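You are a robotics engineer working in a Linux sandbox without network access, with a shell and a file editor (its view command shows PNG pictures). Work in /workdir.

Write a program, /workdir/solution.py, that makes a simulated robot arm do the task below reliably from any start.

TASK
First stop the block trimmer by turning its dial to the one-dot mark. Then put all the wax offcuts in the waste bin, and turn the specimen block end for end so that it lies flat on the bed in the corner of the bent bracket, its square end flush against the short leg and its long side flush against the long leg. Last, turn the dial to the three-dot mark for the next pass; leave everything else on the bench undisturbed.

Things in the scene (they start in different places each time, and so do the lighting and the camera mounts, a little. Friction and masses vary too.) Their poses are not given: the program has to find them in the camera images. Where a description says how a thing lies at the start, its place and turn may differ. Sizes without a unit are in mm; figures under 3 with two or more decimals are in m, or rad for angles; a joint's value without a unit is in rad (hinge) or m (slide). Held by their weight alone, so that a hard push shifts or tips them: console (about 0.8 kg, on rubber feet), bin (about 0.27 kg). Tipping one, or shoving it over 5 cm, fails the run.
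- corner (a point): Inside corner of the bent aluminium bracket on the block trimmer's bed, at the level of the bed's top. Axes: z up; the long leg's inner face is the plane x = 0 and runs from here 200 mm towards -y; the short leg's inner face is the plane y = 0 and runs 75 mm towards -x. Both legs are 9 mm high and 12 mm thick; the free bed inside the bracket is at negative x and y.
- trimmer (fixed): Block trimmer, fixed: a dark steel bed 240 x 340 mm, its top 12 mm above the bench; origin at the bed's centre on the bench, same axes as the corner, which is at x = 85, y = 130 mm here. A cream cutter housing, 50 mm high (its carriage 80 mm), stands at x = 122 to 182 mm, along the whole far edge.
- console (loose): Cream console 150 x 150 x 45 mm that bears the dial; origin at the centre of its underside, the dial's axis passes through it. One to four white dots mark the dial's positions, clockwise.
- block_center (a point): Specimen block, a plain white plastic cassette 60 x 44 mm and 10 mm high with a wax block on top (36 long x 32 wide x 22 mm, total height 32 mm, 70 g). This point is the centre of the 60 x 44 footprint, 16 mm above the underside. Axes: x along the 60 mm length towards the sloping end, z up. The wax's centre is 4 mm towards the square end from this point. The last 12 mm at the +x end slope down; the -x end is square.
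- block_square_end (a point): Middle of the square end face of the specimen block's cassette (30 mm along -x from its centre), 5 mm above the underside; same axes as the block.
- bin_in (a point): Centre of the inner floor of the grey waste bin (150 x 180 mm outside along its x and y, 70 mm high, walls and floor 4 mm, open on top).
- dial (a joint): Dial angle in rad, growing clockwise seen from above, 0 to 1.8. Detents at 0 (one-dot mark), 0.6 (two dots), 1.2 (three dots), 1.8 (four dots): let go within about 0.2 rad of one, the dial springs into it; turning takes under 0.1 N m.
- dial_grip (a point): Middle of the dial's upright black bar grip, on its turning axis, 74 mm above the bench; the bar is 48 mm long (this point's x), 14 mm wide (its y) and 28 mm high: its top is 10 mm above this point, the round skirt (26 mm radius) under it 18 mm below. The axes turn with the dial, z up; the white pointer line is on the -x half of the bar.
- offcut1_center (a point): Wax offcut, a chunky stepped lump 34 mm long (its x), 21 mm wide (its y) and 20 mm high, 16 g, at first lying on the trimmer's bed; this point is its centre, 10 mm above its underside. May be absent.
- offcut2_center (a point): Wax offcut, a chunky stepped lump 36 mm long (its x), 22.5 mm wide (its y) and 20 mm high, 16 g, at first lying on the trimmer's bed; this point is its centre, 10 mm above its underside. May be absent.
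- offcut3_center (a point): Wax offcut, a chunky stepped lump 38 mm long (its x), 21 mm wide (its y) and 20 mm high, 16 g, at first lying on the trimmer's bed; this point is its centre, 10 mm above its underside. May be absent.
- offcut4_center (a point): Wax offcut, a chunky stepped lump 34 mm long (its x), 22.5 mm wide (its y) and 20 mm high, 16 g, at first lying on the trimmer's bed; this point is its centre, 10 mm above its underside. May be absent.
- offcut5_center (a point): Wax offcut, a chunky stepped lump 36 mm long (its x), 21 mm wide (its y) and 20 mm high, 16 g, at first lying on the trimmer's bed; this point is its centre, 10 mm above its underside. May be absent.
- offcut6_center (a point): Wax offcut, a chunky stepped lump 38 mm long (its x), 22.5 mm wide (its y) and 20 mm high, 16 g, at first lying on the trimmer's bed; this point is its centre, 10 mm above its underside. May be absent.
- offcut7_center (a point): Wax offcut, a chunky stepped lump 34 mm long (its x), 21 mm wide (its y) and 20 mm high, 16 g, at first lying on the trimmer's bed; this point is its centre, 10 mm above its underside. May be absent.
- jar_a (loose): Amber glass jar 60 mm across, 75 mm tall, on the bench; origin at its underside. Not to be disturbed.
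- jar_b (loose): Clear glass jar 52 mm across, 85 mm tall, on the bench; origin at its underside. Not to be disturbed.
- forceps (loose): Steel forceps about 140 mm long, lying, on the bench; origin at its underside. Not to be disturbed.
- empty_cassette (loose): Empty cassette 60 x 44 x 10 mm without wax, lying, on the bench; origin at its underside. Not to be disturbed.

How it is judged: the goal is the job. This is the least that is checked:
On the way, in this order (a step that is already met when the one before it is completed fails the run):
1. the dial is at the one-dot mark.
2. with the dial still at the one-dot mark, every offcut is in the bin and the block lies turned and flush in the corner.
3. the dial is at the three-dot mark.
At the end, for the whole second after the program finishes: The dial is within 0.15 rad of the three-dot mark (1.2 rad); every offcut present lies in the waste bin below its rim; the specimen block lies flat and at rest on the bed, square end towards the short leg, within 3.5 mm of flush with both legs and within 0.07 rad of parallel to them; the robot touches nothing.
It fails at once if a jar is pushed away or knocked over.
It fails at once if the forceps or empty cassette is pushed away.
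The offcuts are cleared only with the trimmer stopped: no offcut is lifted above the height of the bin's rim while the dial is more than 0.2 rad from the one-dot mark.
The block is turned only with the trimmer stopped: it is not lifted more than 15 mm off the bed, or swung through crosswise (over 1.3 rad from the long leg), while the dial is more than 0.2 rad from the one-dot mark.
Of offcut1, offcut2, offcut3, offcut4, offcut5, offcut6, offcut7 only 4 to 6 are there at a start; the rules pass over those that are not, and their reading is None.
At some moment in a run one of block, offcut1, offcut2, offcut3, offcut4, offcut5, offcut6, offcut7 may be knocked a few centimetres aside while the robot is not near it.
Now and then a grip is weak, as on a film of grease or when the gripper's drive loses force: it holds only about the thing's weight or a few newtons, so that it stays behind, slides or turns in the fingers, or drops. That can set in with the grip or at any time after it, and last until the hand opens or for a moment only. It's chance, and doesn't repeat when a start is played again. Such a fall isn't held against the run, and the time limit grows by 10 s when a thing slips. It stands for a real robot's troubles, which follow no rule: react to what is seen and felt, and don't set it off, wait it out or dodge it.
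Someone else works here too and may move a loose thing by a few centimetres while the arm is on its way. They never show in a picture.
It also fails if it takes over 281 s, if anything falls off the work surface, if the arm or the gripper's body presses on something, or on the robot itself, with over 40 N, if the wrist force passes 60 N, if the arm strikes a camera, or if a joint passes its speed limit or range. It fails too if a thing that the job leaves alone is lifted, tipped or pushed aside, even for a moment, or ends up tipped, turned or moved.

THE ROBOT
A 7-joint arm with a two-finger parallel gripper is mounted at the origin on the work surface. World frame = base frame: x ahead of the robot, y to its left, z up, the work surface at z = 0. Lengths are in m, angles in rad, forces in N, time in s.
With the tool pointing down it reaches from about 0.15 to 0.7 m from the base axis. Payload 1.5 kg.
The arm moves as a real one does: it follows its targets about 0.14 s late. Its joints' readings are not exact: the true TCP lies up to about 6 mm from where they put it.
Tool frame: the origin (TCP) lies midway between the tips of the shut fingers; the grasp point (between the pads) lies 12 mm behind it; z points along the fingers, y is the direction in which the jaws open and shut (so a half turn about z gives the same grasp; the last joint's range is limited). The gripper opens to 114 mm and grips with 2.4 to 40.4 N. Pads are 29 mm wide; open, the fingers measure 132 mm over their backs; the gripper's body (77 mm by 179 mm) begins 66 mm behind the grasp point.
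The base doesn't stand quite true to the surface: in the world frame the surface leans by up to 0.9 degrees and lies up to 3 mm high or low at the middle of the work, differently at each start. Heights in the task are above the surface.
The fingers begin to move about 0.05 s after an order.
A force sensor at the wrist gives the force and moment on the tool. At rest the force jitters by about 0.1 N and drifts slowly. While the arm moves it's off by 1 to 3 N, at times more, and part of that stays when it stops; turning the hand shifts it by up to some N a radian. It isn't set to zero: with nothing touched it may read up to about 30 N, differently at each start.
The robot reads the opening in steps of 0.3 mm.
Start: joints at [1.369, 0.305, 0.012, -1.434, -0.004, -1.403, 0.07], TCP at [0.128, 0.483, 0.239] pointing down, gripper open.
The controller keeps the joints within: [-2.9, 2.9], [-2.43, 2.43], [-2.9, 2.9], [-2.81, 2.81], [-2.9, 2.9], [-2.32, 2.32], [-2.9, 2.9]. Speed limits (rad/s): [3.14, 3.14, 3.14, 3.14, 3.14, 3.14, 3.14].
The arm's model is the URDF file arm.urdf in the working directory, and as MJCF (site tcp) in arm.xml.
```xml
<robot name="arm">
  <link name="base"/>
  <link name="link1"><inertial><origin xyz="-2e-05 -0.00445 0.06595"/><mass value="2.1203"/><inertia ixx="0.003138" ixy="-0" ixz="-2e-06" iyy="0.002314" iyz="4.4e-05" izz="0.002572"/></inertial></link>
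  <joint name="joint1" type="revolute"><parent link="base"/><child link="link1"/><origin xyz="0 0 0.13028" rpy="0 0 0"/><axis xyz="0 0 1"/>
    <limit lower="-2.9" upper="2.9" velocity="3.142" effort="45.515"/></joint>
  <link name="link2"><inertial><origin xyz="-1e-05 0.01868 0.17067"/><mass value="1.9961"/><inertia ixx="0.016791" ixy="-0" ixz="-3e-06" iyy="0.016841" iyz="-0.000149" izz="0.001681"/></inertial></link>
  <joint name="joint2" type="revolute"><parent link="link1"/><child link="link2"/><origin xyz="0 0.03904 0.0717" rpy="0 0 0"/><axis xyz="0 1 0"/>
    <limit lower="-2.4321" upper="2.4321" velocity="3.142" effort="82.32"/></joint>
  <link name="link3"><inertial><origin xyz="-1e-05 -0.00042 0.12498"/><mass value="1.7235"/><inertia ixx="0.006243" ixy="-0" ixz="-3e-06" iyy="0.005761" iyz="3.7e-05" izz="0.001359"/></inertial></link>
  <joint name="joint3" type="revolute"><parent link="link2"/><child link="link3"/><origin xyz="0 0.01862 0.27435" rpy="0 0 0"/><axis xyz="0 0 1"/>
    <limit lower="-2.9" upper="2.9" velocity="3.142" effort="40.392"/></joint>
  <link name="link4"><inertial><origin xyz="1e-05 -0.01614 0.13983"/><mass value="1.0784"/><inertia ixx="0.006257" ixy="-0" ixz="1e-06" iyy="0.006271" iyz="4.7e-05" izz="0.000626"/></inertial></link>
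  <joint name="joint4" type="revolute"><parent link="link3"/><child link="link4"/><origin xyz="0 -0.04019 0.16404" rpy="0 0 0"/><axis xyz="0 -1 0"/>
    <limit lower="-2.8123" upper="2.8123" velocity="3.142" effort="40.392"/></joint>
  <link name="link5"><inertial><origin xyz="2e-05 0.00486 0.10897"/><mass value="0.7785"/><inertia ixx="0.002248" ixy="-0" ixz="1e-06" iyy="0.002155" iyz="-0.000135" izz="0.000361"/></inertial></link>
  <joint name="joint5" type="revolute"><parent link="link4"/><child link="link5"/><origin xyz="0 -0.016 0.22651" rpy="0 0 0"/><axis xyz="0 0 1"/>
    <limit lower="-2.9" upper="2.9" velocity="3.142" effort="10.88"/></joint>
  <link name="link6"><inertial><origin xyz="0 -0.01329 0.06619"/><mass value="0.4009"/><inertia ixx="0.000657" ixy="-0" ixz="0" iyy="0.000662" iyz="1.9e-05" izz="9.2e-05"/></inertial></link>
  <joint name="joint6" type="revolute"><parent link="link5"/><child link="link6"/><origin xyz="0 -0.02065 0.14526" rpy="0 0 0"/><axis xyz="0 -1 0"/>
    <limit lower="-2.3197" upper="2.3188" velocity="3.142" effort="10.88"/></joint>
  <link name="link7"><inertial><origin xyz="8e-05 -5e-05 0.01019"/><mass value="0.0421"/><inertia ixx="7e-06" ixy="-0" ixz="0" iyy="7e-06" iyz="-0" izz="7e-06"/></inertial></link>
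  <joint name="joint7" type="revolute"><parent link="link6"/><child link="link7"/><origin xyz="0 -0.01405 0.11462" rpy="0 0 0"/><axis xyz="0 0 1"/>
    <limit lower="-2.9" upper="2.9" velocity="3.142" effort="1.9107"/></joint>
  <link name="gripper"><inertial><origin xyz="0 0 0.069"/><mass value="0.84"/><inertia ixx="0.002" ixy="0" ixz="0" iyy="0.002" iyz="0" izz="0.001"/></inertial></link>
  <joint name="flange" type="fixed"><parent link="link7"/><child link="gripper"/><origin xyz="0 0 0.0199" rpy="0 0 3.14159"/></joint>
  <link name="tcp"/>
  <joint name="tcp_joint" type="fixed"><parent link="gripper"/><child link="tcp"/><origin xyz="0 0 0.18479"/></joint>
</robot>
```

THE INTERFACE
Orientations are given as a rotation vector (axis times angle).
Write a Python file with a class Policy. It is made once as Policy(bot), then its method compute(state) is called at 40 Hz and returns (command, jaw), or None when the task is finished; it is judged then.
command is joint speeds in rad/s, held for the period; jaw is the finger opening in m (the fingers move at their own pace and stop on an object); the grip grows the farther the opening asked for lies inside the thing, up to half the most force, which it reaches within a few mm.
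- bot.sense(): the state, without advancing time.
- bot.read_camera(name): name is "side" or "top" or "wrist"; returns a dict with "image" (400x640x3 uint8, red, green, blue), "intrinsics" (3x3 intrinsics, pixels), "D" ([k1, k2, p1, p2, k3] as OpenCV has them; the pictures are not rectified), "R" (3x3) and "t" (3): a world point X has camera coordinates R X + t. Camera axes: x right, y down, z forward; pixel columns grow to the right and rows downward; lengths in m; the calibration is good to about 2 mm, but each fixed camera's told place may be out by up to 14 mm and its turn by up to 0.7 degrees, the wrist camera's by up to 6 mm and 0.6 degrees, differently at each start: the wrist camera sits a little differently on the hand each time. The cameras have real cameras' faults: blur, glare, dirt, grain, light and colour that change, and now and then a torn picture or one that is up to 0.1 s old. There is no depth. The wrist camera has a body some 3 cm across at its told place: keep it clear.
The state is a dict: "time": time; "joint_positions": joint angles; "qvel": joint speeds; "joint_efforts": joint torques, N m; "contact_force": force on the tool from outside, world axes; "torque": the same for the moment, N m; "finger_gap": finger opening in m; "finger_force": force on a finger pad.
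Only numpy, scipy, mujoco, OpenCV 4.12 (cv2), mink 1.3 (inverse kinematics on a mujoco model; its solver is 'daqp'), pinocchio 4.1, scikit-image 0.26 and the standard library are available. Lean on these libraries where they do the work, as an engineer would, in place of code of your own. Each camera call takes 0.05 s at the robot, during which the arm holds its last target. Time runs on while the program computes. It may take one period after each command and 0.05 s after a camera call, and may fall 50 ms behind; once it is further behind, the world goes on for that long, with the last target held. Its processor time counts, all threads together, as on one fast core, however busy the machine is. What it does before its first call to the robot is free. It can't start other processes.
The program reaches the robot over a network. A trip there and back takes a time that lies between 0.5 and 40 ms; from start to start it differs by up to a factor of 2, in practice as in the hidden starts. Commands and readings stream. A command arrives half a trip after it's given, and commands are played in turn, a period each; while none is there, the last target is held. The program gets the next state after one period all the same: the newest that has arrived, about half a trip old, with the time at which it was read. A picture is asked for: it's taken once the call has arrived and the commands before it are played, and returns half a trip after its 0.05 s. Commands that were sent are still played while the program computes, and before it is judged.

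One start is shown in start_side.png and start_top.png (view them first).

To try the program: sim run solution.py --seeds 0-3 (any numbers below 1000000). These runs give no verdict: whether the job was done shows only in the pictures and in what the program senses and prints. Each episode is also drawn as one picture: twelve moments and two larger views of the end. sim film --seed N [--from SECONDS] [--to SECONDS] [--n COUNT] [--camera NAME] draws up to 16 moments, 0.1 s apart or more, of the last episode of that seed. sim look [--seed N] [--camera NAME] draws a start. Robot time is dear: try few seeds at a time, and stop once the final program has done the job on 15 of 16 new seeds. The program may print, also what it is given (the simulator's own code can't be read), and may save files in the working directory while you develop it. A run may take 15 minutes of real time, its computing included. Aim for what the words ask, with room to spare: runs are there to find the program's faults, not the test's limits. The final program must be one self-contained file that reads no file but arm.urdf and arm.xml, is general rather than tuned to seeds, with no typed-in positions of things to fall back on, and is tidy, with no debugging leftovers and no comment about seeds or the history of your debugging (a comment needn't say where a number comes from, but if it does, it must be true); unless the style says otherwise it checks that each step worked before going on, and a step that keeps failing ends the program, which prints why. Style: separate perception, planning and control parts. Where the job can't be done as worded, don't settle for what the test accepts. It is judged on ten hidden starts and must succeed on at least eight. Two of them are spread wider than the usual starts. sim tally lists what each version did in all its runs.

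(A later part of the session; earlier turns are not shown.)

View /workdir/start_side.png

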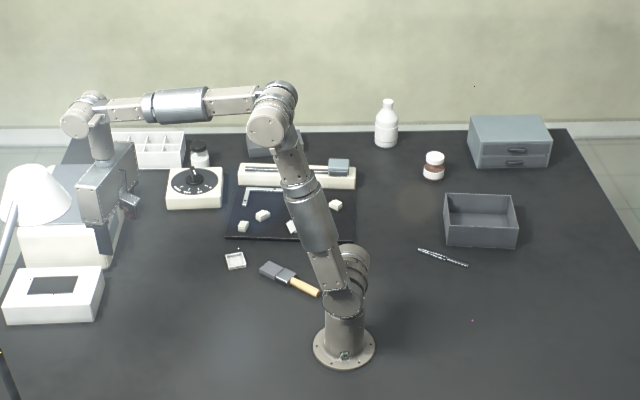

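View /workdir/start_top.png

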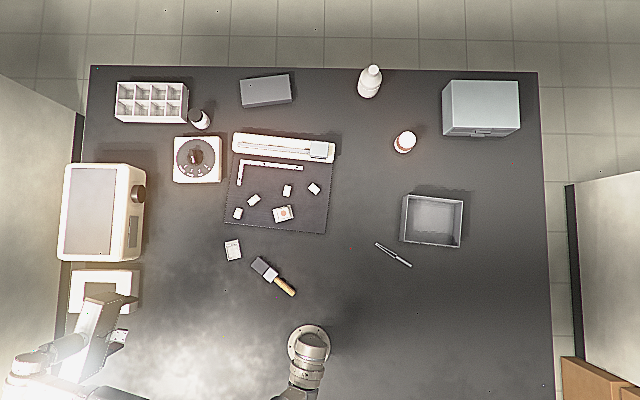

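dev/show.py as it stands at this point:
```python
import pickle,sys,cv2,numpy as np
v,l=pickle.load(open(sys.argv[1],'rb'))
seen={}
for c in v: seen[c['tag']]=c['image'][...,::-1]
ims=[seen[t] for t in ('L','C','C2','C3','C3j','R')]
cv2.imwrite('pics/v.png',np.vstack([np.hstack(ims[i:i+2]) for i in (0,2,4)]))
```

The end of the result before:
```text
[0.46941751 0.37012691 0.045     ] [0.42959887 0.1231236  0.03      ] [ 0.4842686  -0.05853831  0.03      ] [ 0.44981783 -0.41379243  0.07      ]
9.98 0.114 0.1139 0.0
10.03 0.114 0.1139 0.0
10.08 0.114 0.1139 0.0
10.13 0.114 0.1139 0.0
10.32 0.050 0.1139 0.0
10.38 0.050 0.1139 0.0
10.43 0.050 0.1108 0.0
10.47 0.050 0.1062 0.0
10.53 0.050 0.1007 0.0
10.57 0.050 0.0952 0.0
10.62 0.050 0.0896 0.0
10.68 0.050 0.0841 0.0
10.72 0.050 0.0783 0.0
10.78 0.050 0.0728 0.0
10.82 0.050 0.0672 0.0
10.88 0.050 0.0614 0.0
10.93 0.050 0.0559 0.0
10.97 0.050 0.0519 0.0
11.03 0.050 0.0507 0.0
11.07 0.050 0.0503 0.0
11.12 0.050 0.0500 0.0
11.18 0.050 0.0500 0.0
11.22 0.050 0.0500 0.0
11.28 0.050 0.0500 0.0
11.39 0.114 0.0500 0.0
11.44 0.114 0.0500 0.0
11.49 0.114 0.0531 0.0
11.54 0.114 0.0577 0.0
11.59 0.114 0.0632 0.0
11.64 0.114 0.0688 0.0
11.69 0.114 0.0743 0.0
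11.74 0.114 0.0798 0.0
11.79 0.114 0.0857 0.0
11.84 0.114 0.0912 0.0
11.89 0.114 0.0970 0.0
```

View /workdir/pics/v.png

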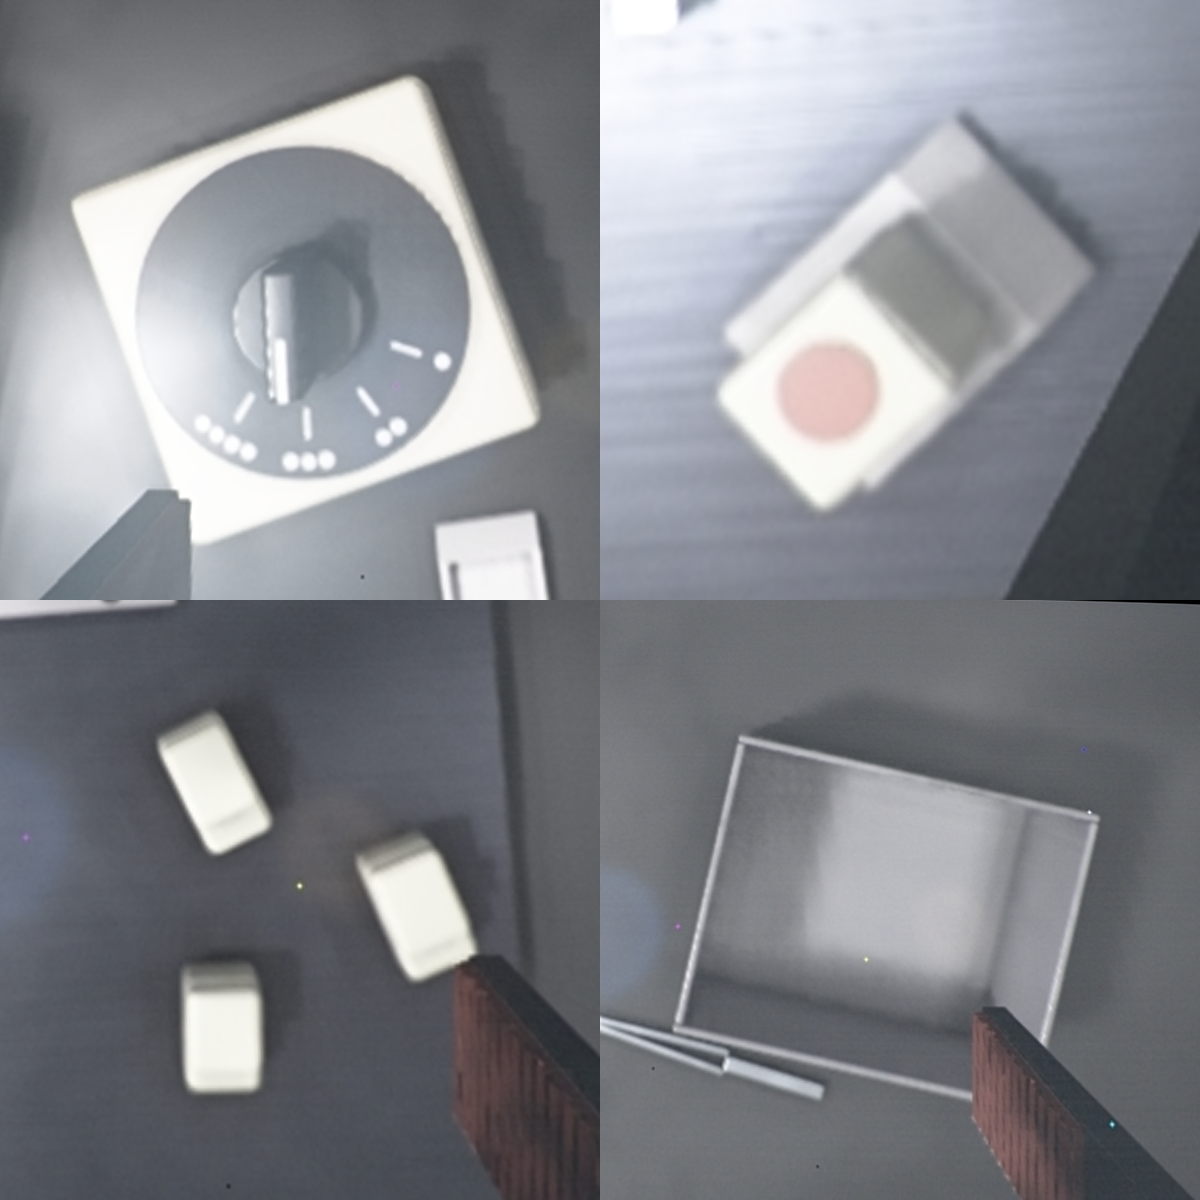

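```bash
cd /workdir; python - <<'E'
import pickle,numpy as np
np.set_printoptions(precision=1,suppress=True,linewidth=160)
v,l=pickle.load(open('data/a11.pkl','rb'))
for s,q,j in l[0:12]+l[60:200:3]: print('%.2f'%s['time'],(s['joint_positions']-q)*1e3,s['contact_force'],s['torque']*100)
E
python -c "import matplotlib" 
```

```text
0.00 [0. 0. 0. 0. 0. 0. 0.] [ -7.1  -4.8 -10.1] [ 14.4 -20.3   0. ]
0.08 [ 0.2  0.   0.1 -0.   0.4  0.  -0. ] [ -7.5  -5.  -10. ] [ 14.4 -16.8   1.6]
0.17 [ 0.1  0.   0.  -0.   0.   0.  -0. ] [ -7.6  -4.9 -10.2] [ 13.8 -21.6  -1.3]
0.27 [-4.   1.5  1.5  2.6  5.  -3.1 -4.3] [ -7.6  -5.  -10.2] [ 13.8 -21.5   0.6]
0.43 [-3.8  1.7  2.8  3.   4.6 -3.2 -4.9] [ -7.5  -5.2 -10.3] [ 14.9 -22.4   0.3]
0.46 [-2.7  2.1  4.   3.6  4.4 -3.6 -6.2] [ -7.6  -5.2 -10.3] [ 13.8 -19.5   0.6]
0.48 [-0.9  2.6  5.1  4.6  4.1 -3.9 -8.2] [ -7.7  -5.  -10.4] [ 15.3 -18.4   0.2]
0.51 [  2.    3.3   6.    6.    2.8  -4.6 -10.2] [ -7.4  -5.5 -10.6] [ 14.5 -21.3   0.3]
0.53 [  5.8   3.9   6.7   7.6   1.4  -5.  -12.5] [ -7.5  -5.4 -10.2] [ 12.1 -22.    1.4]
0.56 [ 10.1   4.6   7.1   9.6   0.8  -5.2 -15. ] [ -8.1  -4.6 -10.2] [ 15.5 -17.4  -0.4]
0.58 [ 14.8   5.5   7.1  11.7  -0.2  -5.6 -17.8] [ -8.4  -4.6 -10.2] [ 16.8 -17.3  -0.7]
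0.61 [ 20.    6.4   6.8  14.   -1.3  -6.2 -20.8] [-7.7 -4.3 -9.9] [ 14.4 -19.9  -0.6]
1.83 [ 72.7 -39.3  -3.1 -42.   -5.1   6.7 -65.5] [ -7.4  -7.6 -10.2] [ -6.2 -24.5  16.3]
1.91 [ 61.4 -38.4  -3.1 -41.8  -5.1   7.4 -59. ] [ -8.3  -6.3 -10. ] [ -4.7 -23.5  17. ]
1.98 [ 49.7 -36.   -4.  -39.5  -6.    7.3 -50.1] [ -6.3  -7.2 -10.4] [-17.2 -30.4  18.5]
2.06 [ 39.  -32.2  -3.8 -35.   -5.    6.9 -39.9] [ -8.   -5.2 -10.3] [ -7.3 -23.2  19. ]
2.13 [ 27.5 -26.7  -4.  -28.1  -5.6   5.  -30.2] [ -7.9  -5.4 -10.2] [-15.1 -23.5  19.7]
2.21 [ 15.9 -18.9  -3.9 -18.   -5.4   2.9 -19.5] [ -7.8  -4.9 -10.3] [-12.6 -24.9  18.7]
2.28 [  5.  -10.5  -3.9  -7.4  -5.5   0.2  -8.4] [ -8.5  -6.3 -10.3] [-12.3 -26.7  19.3]
2.36 [-0.6 -5.2 -3.9 -0.9 -5.4 -1.5 -2.3] [ -8.5  -6.  -10.1] [-12.4 -23.7  20.5]
2.43 [-2.1 -2.6 -3.8  2.1 -4.8 -2.4 -0. ] [ -8.9  -5.2 -10.5] [-11.8 -20.8  18.7]
2.51 [-2.  -1.4 -3.7  3.4 -4.6 -2.7  0.6] [ -8.8  -5.6 -10.6] [-11.4 -19.7  19.6]
2.58 [-1.8 -0.8 -3.7  4.1 -4.6 -2.9  0.7] [ -8.9  -5.6 -10.5] [-13.4 -21.5  19.8]
2.66 [-1.6 -0.5 -3.7  4.4 -4.6 -2.9  0.7] [ -8.8  -5.6 -10.5] [-12.4 -22.6  19.8]
2.73 [-1.4 -0.3 -3.7  4.6 -4.6 -3.   0.7] [ -8.8  -5.5 -10.3] [-12.2 -20.8  20.1]
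2.94 [ 0.6  1.  -3.   6.5 -4.6 -3.7  2.3] [ -8.5  -5.3 -10.5] [-10.2 -21.1  19.8]
3.02 [ 8.9  6.2 -2.9 15.  -4.6 -7.  10.1] [ -8.7  -5.5 -10.5] [-11.5 -20.2  19.5]
3.09 [ 23.1  15.   -2.5  29.6  -4.6 -12.7  21.8] [ -8.8  -5.9 -10.5] [-13.6 -20.4  18.6]
3.17 [ 36.2  25.4  -1.4  43.8  -3.6 -15.8  33.4] [ -8.1  -4.6 -11.2] [ -3.4 -24.8  20.8]
3.24 [ 47.4  32.1  -1.5  52.4  -3.7 -20.2  46. ] [ -7.8  -5.  -11.2] [ -6.9 -20.9  19.6]
3.32 [ 58.1  35.3  -1.5  58.   -3.8 -22.8  57.7] [-8.2 -5.4 -9.6] [ -6.  -19.6  18.4]
3.39 [ 67.8  36.2  -1.7  60.9  -3.9 -24.4  68.4] [-8.5 -5.8 -9.8] [ -9.  -19.2  20.1]
3.47 [ 76.8  35.9  -1.7  61.5  -3.9 -24.8  78.1] [ -9.6  -5.8 -12.1] [-11.5 -21.3  19.1]
3.54 [ 84.7  34.2  -1.7  59.7  -4.  -24.5  86.4] [ -9.4  -7.2 -10.8] [-10.  -21.2  19.9]
3.62 [ 91.1  31.2  -1.8  55.9  -4.  -23.5  93. ] [ -8.7  -5.6 -10.1] [ -9.6 -19.9  18.2]
3.69 [ 95.7  27.   -1.8  50.3  -4.1 -22.   97.5] [ -8.6  -6.6 -10.7] [ -9.6 -21.9  19.7]
3.77 [ 98.2  22.1  -1.9  43.6  -4.1 -20.2  99.6] [ -8.5  -6.7 -11.7] [-10.7 -21.2  20. ]
3.84 [ 98.2  16.7  -1.9  36.3  -4.2 -18.1  99.1] [ -9.2  -5.8 -10.2] [-10.6 -20.2  20.7]
3.92 [ 95.6  11.5  -1.9  28.9  -4.2 -16.   95.9] [ -9.1  -6.7 -10.4] [-11.2 -19.6  19.7]
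3.99 [ 89.6   6.7  -1.9  22.   -4.2 -13.8  89.7] [ -7.5  -5.2 -10.7] [-12.6 -19.9  19.4]
4.07 [ 79.3   2.7  -1.9  15.9  -4.2 -11.7  80.8] [ -8.4  -5.7 -11.3] [-12.  -20.5  19.5]
4.14 [ 68.5  -0.2  -3.8  11.   -4.9 -10.   70.2] [ -8.5  -6.  -10.3] [-13.8 -21.3  20. ]
4.22 [56.  -2.2 -2.5  7.5 -5.1 -8.2 57.7] [ -7.9  -6.3 -10.2] [-14.7 -21.   20.3]
4.29 [41.6 -3.9 -2.   5.7 -4.9 -6.6 42.2] [ -9.1  -5.3 -10.2] [-14.5 -21.2  18.6]
4.37 [24.4 -4.9 -2.9  5.2 -5.1 -5.5 25.2] [ -8.7  -5.6 -10.4] [-16.5 -20.5  19.8]
4.44 [ 8.1 -4.9 -3.8  5.1 -5.1 -4.3 10.2] [ -7.7  -6.  -11.1] [-15.8 -19.5  19.1]
4.52 [-0.5 -4.3 -5.2  5.1 -5.1 -3.7  2.2] [ -8.7  -6.1 -10.2] [-15.6 -20.6  18.2]
4.59 [-3.2 -3.4 -4.6  5.1 -5.  -3.5 -0.7] [ -8.7  -6.3 -10. ] [-16.3 -21.5  19.5]
4.67 [-2.  -2.4 -1.8  5.1 -4.  -2.7 -1.9] [ -8.4  -5.3 -11. ] [ -3.8 -23.8  19.2]
4.74 [ 1.1 -1.7 -1.4  5.1 -3.7 -3.2 -1.9] [ -8.4  -5.5 -10.4] [ -2.7 -20.7  20.5]
4.82 [-0.6 -1.1 -1.7  5.1 -4.2 -3.2 -2.1] [ -8.8  -5.2 -10.4] [ -7.9 -18.8  19.9]
4.89 [-3.4 -0.7 -1.7  5.1 -4.1 -2.9  0.2] [ -8.3  -4.8 -10. ] [ -6.4 -21.3  18.6]
5.10 [-0.9 -0.2 -1.7  5.2 -4.5 -3.3  4.3] [ -8.6  -5.6 -10.3] [ -9.7 -20.5  19.1]
5.17 [-0.8 -1.  -1.7  5.8 -4.6 -4.7 19.8] [ -8.9  -5.8 -10.4] [-13.1 -21.1  20.6]
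5.25 [-1.  -2.2 -1.7  6.8 -4.6 -6.7 44.1] [ -8.7  -6.  -10.4] [-10.5 -19.6  19.4]
5.33 [-1.2 -3.5 -1.7  7.7 -4.5 -8.9 71.1] [ -8.3  -6.3 -10.6] [-10.5 -19.   19.3]
5.40 [ -1.4  -4.8  -1.7   8.4  -4.5 -11.   94.5] [ -7.9  -6.1 -10.4] [-10.6 -21.   19.5]
5.47 [ -1.6  -6.   -1.7   9.1  -4.6 -12.9 117. ] [ -9.   -6.3 -10.5] [-10.2 -21.7  19.6]
5.55 [ -1.8  -7.1  -1.7   9.8  -4.6 -14.7 137.1] [-8.  -5.7 -9.7] [-10.  -21.2  19.8]
Traceback (most recent call last):
  File "<string>", line 1, in <module>
    import matplotlib
ModuleNotFoundError: No module named 'matplotlib'
```

```bash
cd /workdir; cat > solution.py <<'E'
"""Stop the block trimmer, clear its offcuts, turn the specimen block, restart the trimmer.

Parts:
  Perception  finds things by matching models of their outlines to the pictures.
  Planning    chooses viewpoints, grasps and places.
  Control     moves the arm and the fingers, and watches the wrist force.
  Job         puts the steps in order and checks each of them.

Motions are generators that yield one joint speed command per period.
Lengths are in m, angles in rad, forces in N.
"""
from dataclasses import dataclass, replace

import cv2
import mink
import mujoco
import numpy as np
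from scipy import ndimage
from scipy.optimize import least_squares
from scipy.spatial.transform import Rotation

PERIOD = 0.025

# Trimmer; rectangles are (x from, x to, y from, y to) in its own frame.
BED_HEIGHT = 0.012
BED = (-0.120, 0.120, -0.170, 0.170)
CORNER = (0.085, 0.130)
LONG_LEG = (0.085, 0.097, -0.070, 0.142)
SHORT_LEG = (0.010, 0.097, 0.130, 0.142)
LEG_HEIGHT = 0.009
HOUSING = (0.122, 0.182, -0.170, 0.170)
HOUSING_HEIGHT = 0.050

# Console and dial.
CONSOLE_HALF, CONSOLE_HEIGHT = 0.075, 0.045
FACE_RADIUS, DOT_RADIUS, DOT_PITCH = 0.066, 0.059, 0.0073
ONE_DOT_BEARING = np.pi + 0.9
DETENT_STEP = 0.6
BAR_TOP, BAR_WIDTH = 0.084, 0.014

# Bin, block and offcuts; halves are half the length and half the width.
BIN_HALF, BIN_HEIGHT, BIN_WALL = (0.075, 0.090), 0.070, 0.004
CASSETTE_HALF, CASSETTE_HEIGHT = (0.030, 0.022), 0.010
WAX_HALF, WAX_OFFSET, BLOCK_HEIGHT = (0.018, 0.016), -0.004, 0.032
TISSUE_RADIUS = 0.010
OFFCUT_HALF, OFFCUT_HEIGHT = (0.018, 0.011), 0.020
FEWEST_OFFCUTS = 4

# Hand.
JAW_OPEN = 0.114
PAD_HALF_WIDTH, FINGER_THICKNESS = 0.0145, 0.010


class JobFailed(Exception):
    """A step could not be done; the message says why."""


def wrap(angle, period=2 * np.pi):
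    return (angle + period / 2) % period - period / 2


def heading(angle):
    return np.array([np.cos(angle), np.sin(angle), 0.0])


def centred(half, x=0.0, y=0.0):
    return (x - half[0], x + half[0], y - half[1], y + half[1])


def rect_distance(rect, points):
    """Signed distance in the plane from a rectangle, negative inside."""
    dx = np.maximum(rect[0] - points[..., 0], points[..., 0] - rect[1])
    dy = np.maximum(rect[2] - points[..., 1], points[..., 1] - rect[3])
    return np.hypot(np.maximum(dx, 0), np.maximum(dy, 0)) + np.minimum(np.maximum(dx, dy), 0)


@dataclass(frozen=True)
class Pose:
    """Place of an upright thing's underside, its turn, and how well it matched the picture."""
    x: float
    y: float
    z: float
    yaw: float
    score: float = 0.0

    @property
    def position(self):
        return np.array([self.x, self.y, self.z])

    @property
    def rotation(self):
        c, s = np.cos(self.yaw), np.sin(self.yaw)
        return np.array([[c, -s, 0], [s, c, 0], [0, 0, 1]])

    def to_world(self, points):
        return np.asarray(points) @ self.rotation.T + self.position

    def to_local(self, points):
        return (np.asarray(points) - self.position) @ self.rotation

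    def distance(self, other):
        return float(np.hypot(self.x - other.x, self.y - other.y))


# ======================================================================================
# Perception
# ======================================================================================

@dataclass
class View:
    """An undistorted picture (NaN where the hand hides the scene) and where it was taken."""
    grey: np.ndarray
    intrinsics: np.ndarray
    axes: np.ndarray
    centre: np.ndarray

    def remounted(self, mount):
        """The view with the camera shifted by mount[:3] and turned by mount[3:], own axes."""
        return replace(self, centre=self.centre + self.axes @ mount[:3],
                       axes=self.axes @ Rotation.from_rotvec(mount[3:]).as_matrix())

    def project(self, points):
        image = (points - self.centre) @ self.axes @ self.intrinsics.T
        return image[..., :2] / image[..., 2:]

    def rays(self, pixels):
        image = np.column_stack([pixels, np.ones(len(pixels))])
        return image @ np.linalg.inv(self.intrinsics).T @ self.axes.T

    def sample(self, points):
        pixels = self.project(points)
        return ndimage.map_coordinates(self.grey, [pixels[..., 1], pixels[..., 0]],
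                                       order=1, cval=np.nan)

    def plan(self, origin, cell, size):
        """Brightness on a level grid that starts at origin, indexed [x, y]."""
        grid = np.column_stack([[0, cell, 0], [cell, 0, 0], origin - self.centre])
        return cv2.warpPerspective(self.grey, self.intrinsics @ self.axes.T @ grid,
                                   (int(size[1]), int(size[0])), borderValue=np.nan,
                                   flags=cv2.INTER_LINEAR | cv2.WARP_INVERSE_MAP)


def make_view(frames):
    """One view from several frames of a camera at rest; the median drops torn ones."""
    last = frames[-1]
    greens = [frame["image"][..., 1] for frame in frames]
    grey = np.median(greens, axis=0).astype(np.float32)
    intrinsics = np.asarray(last["intrinsics"], float)
    grey = cv2.GaussianBlur(grey, (0, 0), 0.6)
    maps = cv2.initUndistortRectifyMap(intrinsics, np.asarray(last["D"], float), None,
                                       intrinsics, grey.shape[::-1], cv2.CV_32FC1)
    grey = cv2.remap(grey, *maps, cv2.INTER_LINEAR, borderValue=np.nan)
    return View(grey, intrinsics, last["R"].T, -last["R"].T @ last["t"])


def hide_hand(view, tcp, tool_axes, gap):
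    """Blank the fingers, what they hold and the gripper's body in a wrist view."""
    inner, outer = gap / 2 - 0.007, gap / 2 + 0.018
    boxes = [((-0.022, 0.022), (side * inner, side * outer), (-0.085, 0.006)) for side in (-1, 1)]
    boxes.append(((-0.04, 0.042), (-0.10, 0.10), (-0.10, -0.084)))
    if gap < 0.04:
        boxes.append(((-0.03, 0.03), (-outer, outer), (-0.03, 0.012)))
    hidden = np.zeros(view.grey.shape, np.uint8)
    for box in boxes:
        corners = np.stack(np.meshgrid(*box), -1).reshape(-1, 3) @ tool_axes.T + tcp
        cv2.fillConvexPoly(hidden, cv2.convexHull(view.project(corners).astype(np.int32)), 1)
    view.grey[hidden > 0] = np.nan


class Outline:
    """Model of a thing: points on its edges, with normals from the bright to the dark side.

    A point may have a wall under it, which blurs the edge when it faces the camera.
    The points of a ridge model lie on a thin bright line instead of an edge.
    """

    def __init__(self, *parts, reach, contrast, ridge=False):
        rows = np.vstack(parts)
        self.points = rows[:, :3]
        self.normals = np.column_stack([rows[:, 3:5], np.zeros(len(rows))])
        self.walls = rows[:, 5]
        self.reach, self.contrast, self.ridge = reach, contrast, ridge

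    def vote(self, inside, on, outside):
        """How well brightness values across the outline agree with it, from -1 to 1."""
        step = on - np.maximum(inside, outside) if self.ridge else inside - outside
        return np.nan_to_num(np.clip(step / self.contrast, -1, 1), copy=False)


def segment(start, end, z, spacing, wall=0.0):
    """Outline rows along a straight edge whose bright side is on its left."""
    start, end = np.array(start), np.array(end)
    length = np.linalg.norm(end - start)
    count = max(2, round(length / spacing))
    dx, dy = (end - start) / length
    shares = (np.arange(count) + 1) / (count + 1)
    return np.array([[*(start + s * (end - start)), z, dy, -dx, wall] for s in shares])


def polygon(corners, z, spacing, wall=0.0):
    return np.vstack([segment(a, b, z, spacing, wall)
                      for a, b in zip(corners, corners[1:] + corners[:1])])


def rectangle(rect, z, spacing, wall=0.0):
    x0, x1, y0, y1 = rect
    return polygon([(x0, y0), (x1, y0), (x1, y1), (x0, y1)], z, spacing, wall)


def dark_disc(x, radius, z, count):
    angles = np.arange(count) * 2 * np.pi / count
    return np.array([[x + radius * np.cos(a), radius * np.sin(a), z, -np.cos(a), -np.sin(a), 0]
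                     for a in angles])


def bracket_edges(spacing):
    corners = [(LONG_LEG[0], LONG_LEG[2]), (LONG_LEG[1], LONG_LEG[2]), (LONG_LEG[1], LONG_LEG[3]),
               (SHORT_LEG[0], SHORT_LEG[3]), (SHORT_LEG[0], SHORT_LEG[2]), CORNER]
    return polygon(corners, BED_HEIGHT + LEG_HEIGHT, spacing, LEG_HEIGHT)


CONSOLE = Outline(rectangle(centred((CONSOLE_HALF,) * 2), CONSOLE_HEIGHT - 0.002, 0.015, 0.043),
                  dark_disc(0, FACE_RADIUS, CONSOLE_HEIGHT + 0.001, 36), reach=0.005, contrast=30)
TRIMMER = Outline(bracket_edges(0.014), rectangle(HOUSING, HOUSING_HEIGHT - 0.01, 0.025),
                  reach=0.006, contrast=30)
BRACKET = Outline(bracket_edges(0.007), reach=0.004, contrast=25)
BIN = Outline(rectangle(centred(np.array(BIN_HALF) - BIN_WALL / 2), BIN_HEIGHT, 0.010),
              reach=0.006, contrast=8, ridge=True)
BLOCK = Outline(rectangle(centred(CASSETTE_HALF), CASSETTE_HEIGHT / 2, 0.005),
                rectangle(centred(WAX_HALF, WAX_OFFSET), BLOCK_HEIGHT - 0.001, 0.006),
                dark_disc(WAX_OFFSET, TISSUE_RADIUS, BLOCK_HEIGHT, 20), reach=0.003, contrast=20)
OFFCUT = Outline(rectangle(centred(OFFCUT_HALF), 0.014, 0.005), reach=0.005, contrast=40)
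STANDING_OFFCUT = Outline(rectangle(centred((0.0105, 0.0105)), 0.028, 0.004),
                          reach=0.005, contrast=40)


def scan(view, outline, area, z, yaws, cell):
    """Try an outline at every place in a world rectangle; return local best poses, best first."""
    margin = int((np.hypot(*outline.points[:, :2].T).max() + outline.reach) / cell) + 2
    nx, ny = int((area[1] - area[0]) / cell) + 1, int((area[3] - area[2]) / cell) + 1
    start = np.array([area[0], area[2]]) - margin * cell
    plans = {h: view.plan(np.array([*start, z + h]), cell, (nx + 2 * margin, ny + 2 * margin))
             for h in np.unique(outline.points[:, 2])}
    scores = np.zeros((len(yaws), nx, ny), np.float32)
    across = outline.points[:, None] + outline.reach * np.outer([-1, 0, 1], [1, 1, 0]) \
        * outline.normals[:, None]
    for total, yaw in zip(scores, yaws):
        cells = np.rint(Pose(0, 0, 0, yaw).to_world(across)[..., :2] / cell).astype(int) + margin
        for height, triple in zip(outline.points[:, 2], cells):
            total += outline.vote(*(plans[height][i:i + nx, j:j + ny] for i, j in triple))
    best, turn = scores.max(0) / len(outline.points), scores.argmax(0)
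    peaks = np.argwhere((best == ndimage.maximum_filter(best, int(0.02 / cell) | 1)) & (best > 0.2))
    poses = [Pose(area[0] + i * cell, area[2] + j * cell, z, yaws[turn[i, j]], float(best[i, j]))
             for i, j in peaks]
    return distinct(poses, 0.015)


def distinct(poses, spacing):
    """The best scoring poses that lie at least spacing apart, best first."""
    kept = []
    for pose in sorted(poses, key=lambda p: -p.score):
        if all(pose.distance(other) >= spacing for other in kept):
            kept.append(pose)
    return kept


def rate(view, outline, pose):
    """The pose with its score: the mean vote of the outline's visible points."""
    values = [view.sample(pose.to_world(outline.points + k * outline.reach * outline.normals))
              for k in (-1, 0, 1)]
    visible = np.isfinite(sum(values)).sum()
    votes = outline.vote(*values).sum()
    return replace(pose, score=float(votes / max(visible, 0.75 * len(outline.points))))


def trace(view, outline, pose, span):
    """Look for each outline point within span along its normal.

    Returns the indices of those found, their pixels and their uncertainties.
    """
    step = 0.00025
    offsets = np.arange(-span - outline.reach, span + outline.reach, step)
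    lines = outline.points[:, None] + offsets[:, None] * outline.normals[:, None]
    profile = view.sample(pose.to_world(lines))
    k = int(outline.reach / step) if outline.ridge else 4
    before, after = np.roll(profile, k, 1), np.roll(profile, -k, 1)
    response = profile - np.maximum(before, after) if outline.ridge else before - after
    response[:, np.abs(offsets) > span] = 0
    response = ndimage.gaussian_filter1d(response, 2, axis=1)
    seen = np.isfinite(response).all(1)
    response = np.nan_to_num(response)
    found = np.flatnonzero(seen & (response.max(1) > 0.25 * outline.contrast))
    hits = lines[found, response[found].argmax(1)]
    to_camera = pose.to_local(view.centre) - hits
    facing = np.maximum((to_camera * outline.normals[found]).sum(1) / to_camera[:, 2], 0)
    return found, view.project(pose.to_world(hits)), 0.0005 + outline.walls[found] * facing


def misfit(view, outline, traced, position, axes):
    """Distances of traced points from the outline at a pose, in units of their uncertainty."""
    found, pixels, sigma = traced
    points = outline.points[found]
    eye, rays = (view.centre - position) @ axes, view.rays(pixels) @ axes
    hits = eye + rays * ((points[:, 2] - eye[2]) / rays[:, 2])[:, None]
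    return ((hits - points) * outline.normals[found]).sum(1) / sigma


def fit(views, outline, pose, spans=(0.005, 0.0025), free_height=False):
    """Refine a pose on the edges seen in one or more views."""
    for span in spans:
        traces = [trace(view, outline, pose, span) for view in views]
        start = np.array([pose.x, pose.y, pose.z, pose.yaw])
        prior = np.array([0.01, 0.01, 0.01 if free_height else 1e-5, 0.3])

        def residuals(change):
            trial = Pose(*(start + change * prior))
            return np.concatenate([change] + [
                misfit(view, outline, traced, trial.position, trial.rotation)
                for view, traced in zip(views, traces)])

        change = least_squares(residuals, np.zeros(4), loss="soft_l1", max_nfev=15).x
        pose = Pose(*(start + change * prior))
    return replace(pose, score=max(rate(view, outline, pose).score for view in views))


def calibrate_mount(views, console):
    """Correction of the wrist camera's mount, from views of the console with the hand turned."""
    prior = np.array([0.01, 0.01, 0.01, 0.1, 0.01, 0.01] + [0.003] * 3 + [0.005] * 3)
    traces = [trace(view, CONSOLE, fit([view], CONSOLE, console, (0.012, 0.005), True), 0.0025)
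              for view in views]

    def residuals(change):
        dx, dy, dz, yaw, roll, pitch, *mount = change * prior
        axes = Rotation.from_euler("zxy", [console.yaw + yaw, roll, pitch]).as_matrix()
        return np.concatenate([change] + [
            misfit(view.remounted(np.array(mount)), CONSOLE, traced,
                   console.position + [dx, dy, dz], axes) for view, traced in zip(views, traces)])

    return (least_squares(residuals, np.zeros(12), loss="soft_l1", max_nfev=30).x * prior)[6:]


def around(pose, radius):
    return centred((radius, radius), pose.x, pose.y)


def candidates(view, outline, yaws):
    """Likely poses of a large thing anywhere the arm can work, from the top camera."""
    poses = scan(view, outline, (0.15, 0.75, -0.6, 0.6), 0.0, yaws, 0.003)
    return distinct([p for p in poses if 0.2 < np.hypot(p.x, p.y) < 0.72], 0.06)[:3]


def relocate(view, outline, guess, radius, turn, least_score, free_height=False):
    """Find a large thing near a guess in a wrist view; None if it isn't there."""
    yaws = guess.yaw + np.arange(-turn, turn + 1e-6, 0.05)
    poses = scan(view, outline, around(guess, radius), guess.z, yaws, 0.0025)[:2]
    poses = [fit([view], outline, pose, free_height=free_height) for pose in poses]
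    best = max(poses, key=lambda p: p.score, default=None)
    return best if best and best.score >= least_score else None


def find_console(view, guess):
    """The console, turned so that its dots are where the model has them; None if not seen."""
    square = relocate(view, CONSOLE, guess, 0.07, 0.4, 0.55, free_height=True)
    if square is None:
        return None
    dots = np.array([DOT_RADIUS * heading(ONE_DOT_BEARING - mark * DETENT_STEP
                                          + (dot - mark / 2) * DOT_PITCH / DOT_RADIUS)
                     for mark in range(4) for dot in range(mark + 1)])
    lift = [0, 0, CONSOLE_HEIGHT + 0.001]

    def dot_contrast(pose):
        return np.nan_to_num(view.sample(pose.to_world(dots + lift))
                             - view.sample(pose.to_world(0.89 * dots + lift))).mean()

    turns = [replace(square, yaw=wrap(square.yaw + k * np.pi / 2)) for k in range(4)]
    console = max(turns, key=dot_contrast)
    return console if dot_contrast(console) > 5 else None


def bar_bearing(console, dial):
    """World direction of the dial's pointer at a dial angle."""
    return console.yaw + ONE_DOT_BEARING - dial


def read_dial(view, console):
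    """The dial's angle from its white pointer line; None if the line isn't seen."""
    angles = np.arange(-0.15, 1.96, 0.02)
    along, across = np.meshgrid(np.linspace(0.008, 0.021, 10), [-0.004, 0, 0.004])
    strip = np.stack([along, across, np.full_like(along, BAR_TOP)], -1)
    strength = []
    for angle in angles:
        left, line, right = view.sample(
            replace(console, yaw=bar_bearing(console, angle)).to_world(strip))
        strength.append(np.nan_to_num(line - (left + right) / 2).mean())
    best = int(np.argmax(strength))
    return float(angles[best]) if strength[best] > 10 else None


def find_block(view, area, z):
    """The specimen block within a world rectangle; None if it isn't seen."""
    poses = scan(view, BLOCK, area, z, np.arange(0, 2 * np.pi, 0.13), 0.002)[:2]
    poses = [fit([view], BLOCK, pose, (0.003, 0.002)) for pose in poses]
    best = max(poses, key=lambda p: p.score, default=None)
    return best if best and best.score >= 0.5 else None


def find_offcuts(view, area, floor_height, allowed):
    """Offcuts within a world rectangle.

    floor_height(pose) is the height of what an offcut there would lie on;
    allowed(pose) is false where other bright things are.
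    """
    middle = Pose((area[0] + area[1]) / 2, (area[2] + area[3]) / 2, 0, 0)
    z = floor_height(middle)
    found = []
    for outline, turn, least_score in ((OFFCUT, np.pi, 0.66), (STANDING_OFFCUT, np.pi / 2, 0.9)):
        for pose in scan(view, outline, area, z, np.arange(0, turn, 0.2), 0.002)[:14]:
            if pose.score < least_score - 0.1 or not allowed(pose) \
                    or any(pose.distance(other) < 0.018 for other in found):
                continue
            pose = fit([view], outline, replace(pose, z=floor_height(pose)), (0.006, 0.004))
            if pose.score >= least_score and is_solid(view, pose):
                found.append(pose)
    return distinct(found, 0.018)


def is_solid(view, pose):
    """Whether the middle of a would-be offcut is bright all over."""
    patch = np.stack(np.meshgrid([-0.006, 0, 0.006], [-0.006, 0, 0.006], [0.018]), -1)
    ring = np.array([0.032 * heading(a) for a in np.arange(0, 2 * np.pi, 0.4)])
    top, surround = view.sample(pose.to_world(patch)), view.sample(pose.to_world(ring))
    if np.isnan(top).any() or np.isnan(surround).all():
        return False
    dark = np.nanpercentile(surround, 30)
    return np.percentile(top, 15) - dark > max(25, 0.6 * (top.max() - dark))
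E
cat > dev/t1.py <<'E'
import sys,time,pickle; sys.path.insert(0,'.')
from solution import *
np.set_printoptions(precision=4,suppress=True)
v,l=pickle.load(open('data/a11.pkl','rb'))
G={}
for c in v: G.setdefault(c['tag'],[]).append(c)
def f(ps): return ' | '.join('%.3f %.3f %.3f %.2f s=%.2f'%(p.x,p.y,p.z,p.yaw,p.score) if p else 'None' for p in ps)
for i in range(0,13):
    fr=G['top'] if i==0 else [dict(G['top'][0],image=cv2.imread(f'pics/look_{i}.png')[...,::-1])]
    V=make_view(fr); t=time.time()
    print(i,'con',f(candidates(V,CONSOLE,np.arange(0,np.pi/2,.08))))
    print('  tri',f(candidates(V,TRIMMER,np.arange(-.8,.81,.04))))
    print('  bin',f(candidates(V,BIN,np.arange(0,np.pi,.05))),time.time()-t)
W={}
for k in ('L','C','C2','C3','C3j','R'):
    W[k]=make_view(G[k]); c=G[k][-1]; hide_hand(W[k],c['p'],c['Rt'],c['gap'])
cv2.imwrite('pics/v.png',np.hstack([np.nan_to_num(W[k].grey,nan=0)*.5+np.isnan(W[k].grey)*60+G[k][0]['image'][...,1]*.5 for k in ('L','C3j')]))
V=make_view(G['top'])
t=time.time();c=find_console(W['L'],candidates(V,CONSOLE,np.arange(0,np.pi/2,.08))[0]); print(f([c]),read_dial(W['L'],c),time.time()-t)
print(f([relocate(W['R'],BIN,candidates(V,BIN,np.arange(0,np.pi,.05))[0],.07,.4,0)]))
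tr=candidates(V,TRIMMER,np.arange(-.8,.81,.04))[0]
for k in ('L','C','C2','C3','C3j'):
    t=time.time();print(k,f([relocate(W[k],BRACKET,tr,.03,.15,0,True)]),time.time()-t)
    t=time.time();print('  b',f([find_block(W[k],around(tr,.2),.012)]),time.time()-t)
    t=time.time();print('  o',f(find_offcuts(W[k],around(tr,.2),lambda p:.012,lambda p:True)),time.time()-t)
E
OMP_NUM_THREADS=1 python dev/t1.py
```

View /workdir/pics/v.png

```text
0 con 0.474 0.372 0.000 0.32 s=0.89 | 0.501 0.114 0.000 0.16 s=0.41 | 0.450 -0.378 0.000 1.36 s=0.40
  tri 0.486 0.051 0.000 0.08 s=0.98 | 0.492 -0.042 0.000 0.08 s=0.63 | 0.480 0.129 0.000 0.08 s=0.62
  bin 0.444 -0.390 0.000 2.90 s=0.61 | 0.462 -0.318 0.000 2.90 s=0.22 | 0.444 0.111 0.000 0.10 s=0.21 4.0056116580963135
1 con 0.444 -0.369 0.000 1.04 s=1.00 | 0.456 0.300 0.000 0.00 s=0.48 | 0.588 -0.093 0.000 0.08 s=0.37
  tri 0.522 -0.012 0.000 0.12 s=1.00 | 0.513 0.051 0.000 0.12 s=0.66 | 0.531 -0.087 0.000 0.12 s=0.61
  bin 0.456 0.315 0.000 0.00 s=0.99 | 0.540 0.060 0.000 0.15 s=0.26 | 0.462 0.477 0.000 1.60 s=0.22 3.608366012573242
2 con 0.423 -0.408 0.000 1.36 s=1.00 | 0.612 -0.066 0.000 1.36 s=0.47 | 0.591 -0.255 0.000 0.72 s=0.36
  tri 0.546 -0.120 0.000 -0.20 s=1.00 | 0.531 -0.186 0.000 -0.16 s=0.61 | 0.597 -0.057 0.000 -0.20 s=0.52
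  bin 0.483 0.342 0.000 2.95 s=0.42 | 0.600 -0.081 0.000 2.95 s=0.27 3.9615912437438965
3 con 0.552 -0.354 0.000 1.12 s=1.00 | 0.639 0.090 0.000 1.52 s=0.43 | 0.594 0.021 0.000 1.52 s=0.39
  tri 0.576 0.003 0.000 -0.04 s=0.98 | 0.582 -0.069 0.000 0.00 s=0.60 | 0.582 0.096 0.000 -0.04 s=0.59
  bin 0.549 0.375 0.000 3.10 s=0.56 | 0.549 0.087 0.000 1.55 s=0.29 | 0.612 0.084 0.000 1.55 s=0.29 3.8409042358398438
4 con 0.426 -0.420 0.000 1.28 s=1.00 | 0.585 0.333 0.000 1.52 s=0.45 | 0.612 0.036 0.000 1.44 s=0.44
  tri 0.546 -0.012 0.000 -0.20 s=0.96 | 0.540 -0.090 0.000 -0.08 s=0.56 | 0.564 0.099 0.000 -0.20 s=0.54
  bin 0.579 0.306 0.000 3.10 s=0.59 | 0.570 0.063 0.000 1.40 s=0.29 | 0.582 0.372 0.000 0.00 s=0.21 4.322540998458862
5 con 0.489 0.372 0.000 0.16 s=0.96 | 0.624 -0.012 0.000 1.52 s=0.47 | 0.582 -0.372 0.000 1.44 s=0.40
  tri 0.558 -0.075 0.000 -0.08 s=0.98 | 0.558 -0.159 0.000 -0.04 s=0.59 | 0.561 -0.447 0.000 -0.12 s=0.50
  bin 0.576 -0.390 0.000 3.00 s=0.86 | 0.612 -0.033 0.000 3.05 s=0.22 4.217039346694946
6 con 0.621 0.162 0.000 1.52 s=0.43 | 0.648 0.024 0.000 1.44 s=0.41 | 0.654 0.105 0.000 1.52 s=0.38
  tri 0.597 0.099 0.000 -0.08 s=0.97 | 0.603 0.165 0.000 -0.08 s=0.68 | 0.594 0.030 0.000 -0.04 s=0.62
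  bin 0.573 -0.345 0.000 0.15 s=0.89 | 0.582 -0.405 0.000 0.15 s=0.24 | 0.633 0.153 0.000 1.50 s=0.23 3.9009222984313965
7 con 0.573 -0.390 0.000 0.16 s=1.00 | 0.588 0.105 0.000 1.44 s=0.44 | 0.525 0.114 0.000 1.44 s=0.40
  tri 0.561 0.021 0.000 -0.12 s=0.96 | 0.573 0.099 0.000 -0.12 s=0.70 | 0.549 -0.042 0.000 -0.16 s=0.65
  bin 0.573 0.315 0.000 3.00 s=0.85 | 0.504 0.327 0.000 3.00 s=0.22 | 0.633 -0.081 0.000 1.45 s=0.21 3.9500908851623535
8 con 0.600 0.183 0.000 0.00 s=0.39 | 0.561 0.396 0.000 1.36 s=0.36 | 0.660 0.048 0.000 0.00 s=0.34
  tri 0.543 0.144 0.000 0.00 s=0.98 | 0.543 0.207 0.000 0.00 s=0.66 | 0.195 -0.321 0.000 -0.16 s=0.52
  bin 0.366 -0.306 0.000 2.95 s=0.81 | 0.375 -0.246 0.000 3.00 s=0.31 | 0.609 0.180 0.000 0.00 s=0.31 3.7133219242095947
9 con 0.474 0.372 0.000 0.32 s=0.92 | 0.495 0.135 0.000 0.08 s=0.42 | 0.510 0.018 0.000 1.52 s=0.37
  tri 0.486 0.048 0.000 0.08 s=0.98 | 0.423 -0.447 0.000 -0.20 s=0.62 | 0.480 0.129 0.000 0.04 s=0.61
  bin 0.444 -0.393 0.000 2.90 s=0.71 | 0.459 -0.330 0.000 2.90 s=0.23 4.849332571029663
10 con 0.528 -0.414 0.000 1.12 s=1.00 | 0.639 -0.024 0.000 1.44 s=0.40 | 0.606 -0.195 0.000 1.36 s=0.36
  tri 0.564 -0.105 0.000 -0.16 s=0.96 | 0.579 -0.036 0.000 -0.20 s=0.71 | 0.621 0.186 0.000 -0.16 s=0.56
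  bin 0.633 0.216 0.000 3.00 s=0.97 | 0.621 0.138 0.000 3.00 s=0.29 | 0.603 -0.036 0.000 2.95 s=0.25 3.208726167678833
11 con 0.519 0.363 0.000 1.28 s=0.96 | 0.537 -0.012 0.000 1.44 s=0.45 | 0.546 -0.429 0.000 0.00 s=0.44
  tri 0.504 -0.075 0.000 -0.16 s=1.00 | 0.492 -0.135 0.000 -0.16 s=0.63 | 0.519 0.018 0.000 -0.20 s=0.53
  bin 0.543 -0.441 0.000 0.00 s=0.76 3.9293742179870605
12 con 0.582 -0.414 0.000 1.52 s=0.98 | 0.534 -0.003 0.000 1.44 s=0.50 | 0.603 -0.177 0.000 1.36 s=0.47
  tri 0.504 -0.072 0.000 -0.12 s=1.00 | 0.522 0.030 0.000 -0.12 s=0.61 | 0.492 -0.165 0.000 -0.12 s=0.54
  bin 0.642 0.240 0.000 0.00 s=0.69 | 0.552 0.012 0.000 1.45 s=0.25 | 0.417 0.477 0.000 3.10 s=0.23 3.918407917022705
0.465 0.368 0.001 0.35 s=0.93 1.2699999999999994 0.9520399570465088
0.439 -0.404 0.000 2.92 s=0.43
L 0.480 0.044 0.001 0.08 s=0.98 0.03458857536315918
  b 0.416 0.127 0.012 3.87 s=0.86 0.5737452507019043
  o 0.513 0.090 0.012 0.14 s=0.98 | 0.441 -0.025 0.012 0.04 s=0.85 0.2302989959716797
C 0.483 0.042 0.005 0.08 s=0.94 0.02958369255065918
  b 0.493 -0.104 0.012 3.26 s=0.50 0.5783562660217285
  o 0.441 -0.035 0.012 0.02 s=1.00 | 0.479 -0.095 0.012 0.39 s=1.00 | 0.515 0.093 0.012 -0.01 s=1.00 | 0.519 -0.032 0.012 0.46 s=1.00 0.2154989242553711
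C2 0.484 0.044 -0.004 0.08 s=0.74 0.022143840789794922
  b 0.423 0.131 0.012 5.49 s=0.78 0.6136264801025391
  o 0.440 -0.029 0.012 0.05 s=1.00 | 0.515 0.096 0.012 0.04 s=1.00 | 0.518 -0.028 0.012 0.35 s=1.00 | 0.617 0.028 0.012 1.13 s=0.76 0.2697184085845947
C3 0.483 0.041 0.004 0.08 s=0.92 0.040343523025512695
  b None 0.7393584251403809
  o 0.517 -0.034 0.012 0.46 s=1.00 | 0.514 0.093 0.012 -0.03 s=0.96 0.47388267517089844
C3j 0.483 0.041 0.004 0.08 s=0.92 0.09258008003234863
  b None 1.0324840545654297
  o 0.478 -0.097 0.012 0.41 s=1.00 | 0.517 -0.034 0.012 0.46 s=1.00 | 0.514 0.093 0.012 -0.03 s=0.98 0.35773754119873047
[ WARN:0@52.368] global loadsave.cpp:1063 imwrite_ Unsupported depth image for selected encoder is fallbacked to CV_8U.
```

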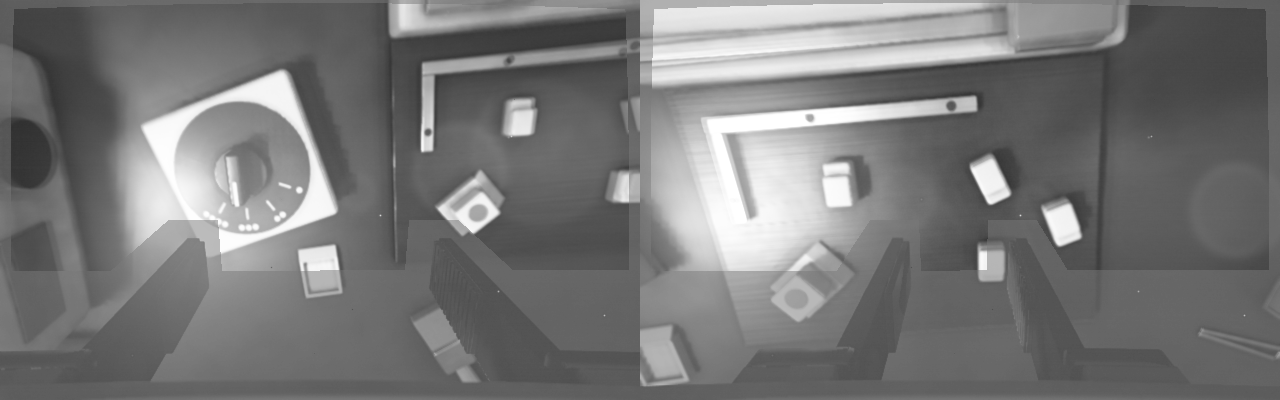

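```bash
cd /workdir; mv data/a11.pkl data/a9.pkl; sed -i 's/a11/a9/' dev/*.py; python - <<'E'
import cv2,numpy as np,pickle
P=[(313,214),(325,205),(293,188),(308,198),(317,193),(282,196),(291,193),(256,210),(273,225),(326,196),(326,211),(346,211)]
ims=[cv2.resize(cv2.imread(f'pics/look_{i+1}.png')[y-25:y+25,x-25:x+25],None,fx=6,fy=6,interpolation=cv2.INTER_CUBIC) for i,(x,y) in enumerate(P)]
v,l=pickle.load(open('data/a9.pkl','rb')); S={c['tag']:c['image'][...,::-1] for c in v}
ex=[cv2.resize(S[k][y-50:y+50,x-50:x+50],None,fx=3,fy=3,interpolation=cv2.INTER_CUBIC) for k,x,y in (('L',472,205),('C3j',170,280),('C2',210,50),('C',195,230))]
ims+=ex
cv2.imwrite('pics/v.png',np.vstack([np.hstack(ims[i:i+4]) for i in (0,4,8,12)]))
E
```

View /workdir/pics/v.png

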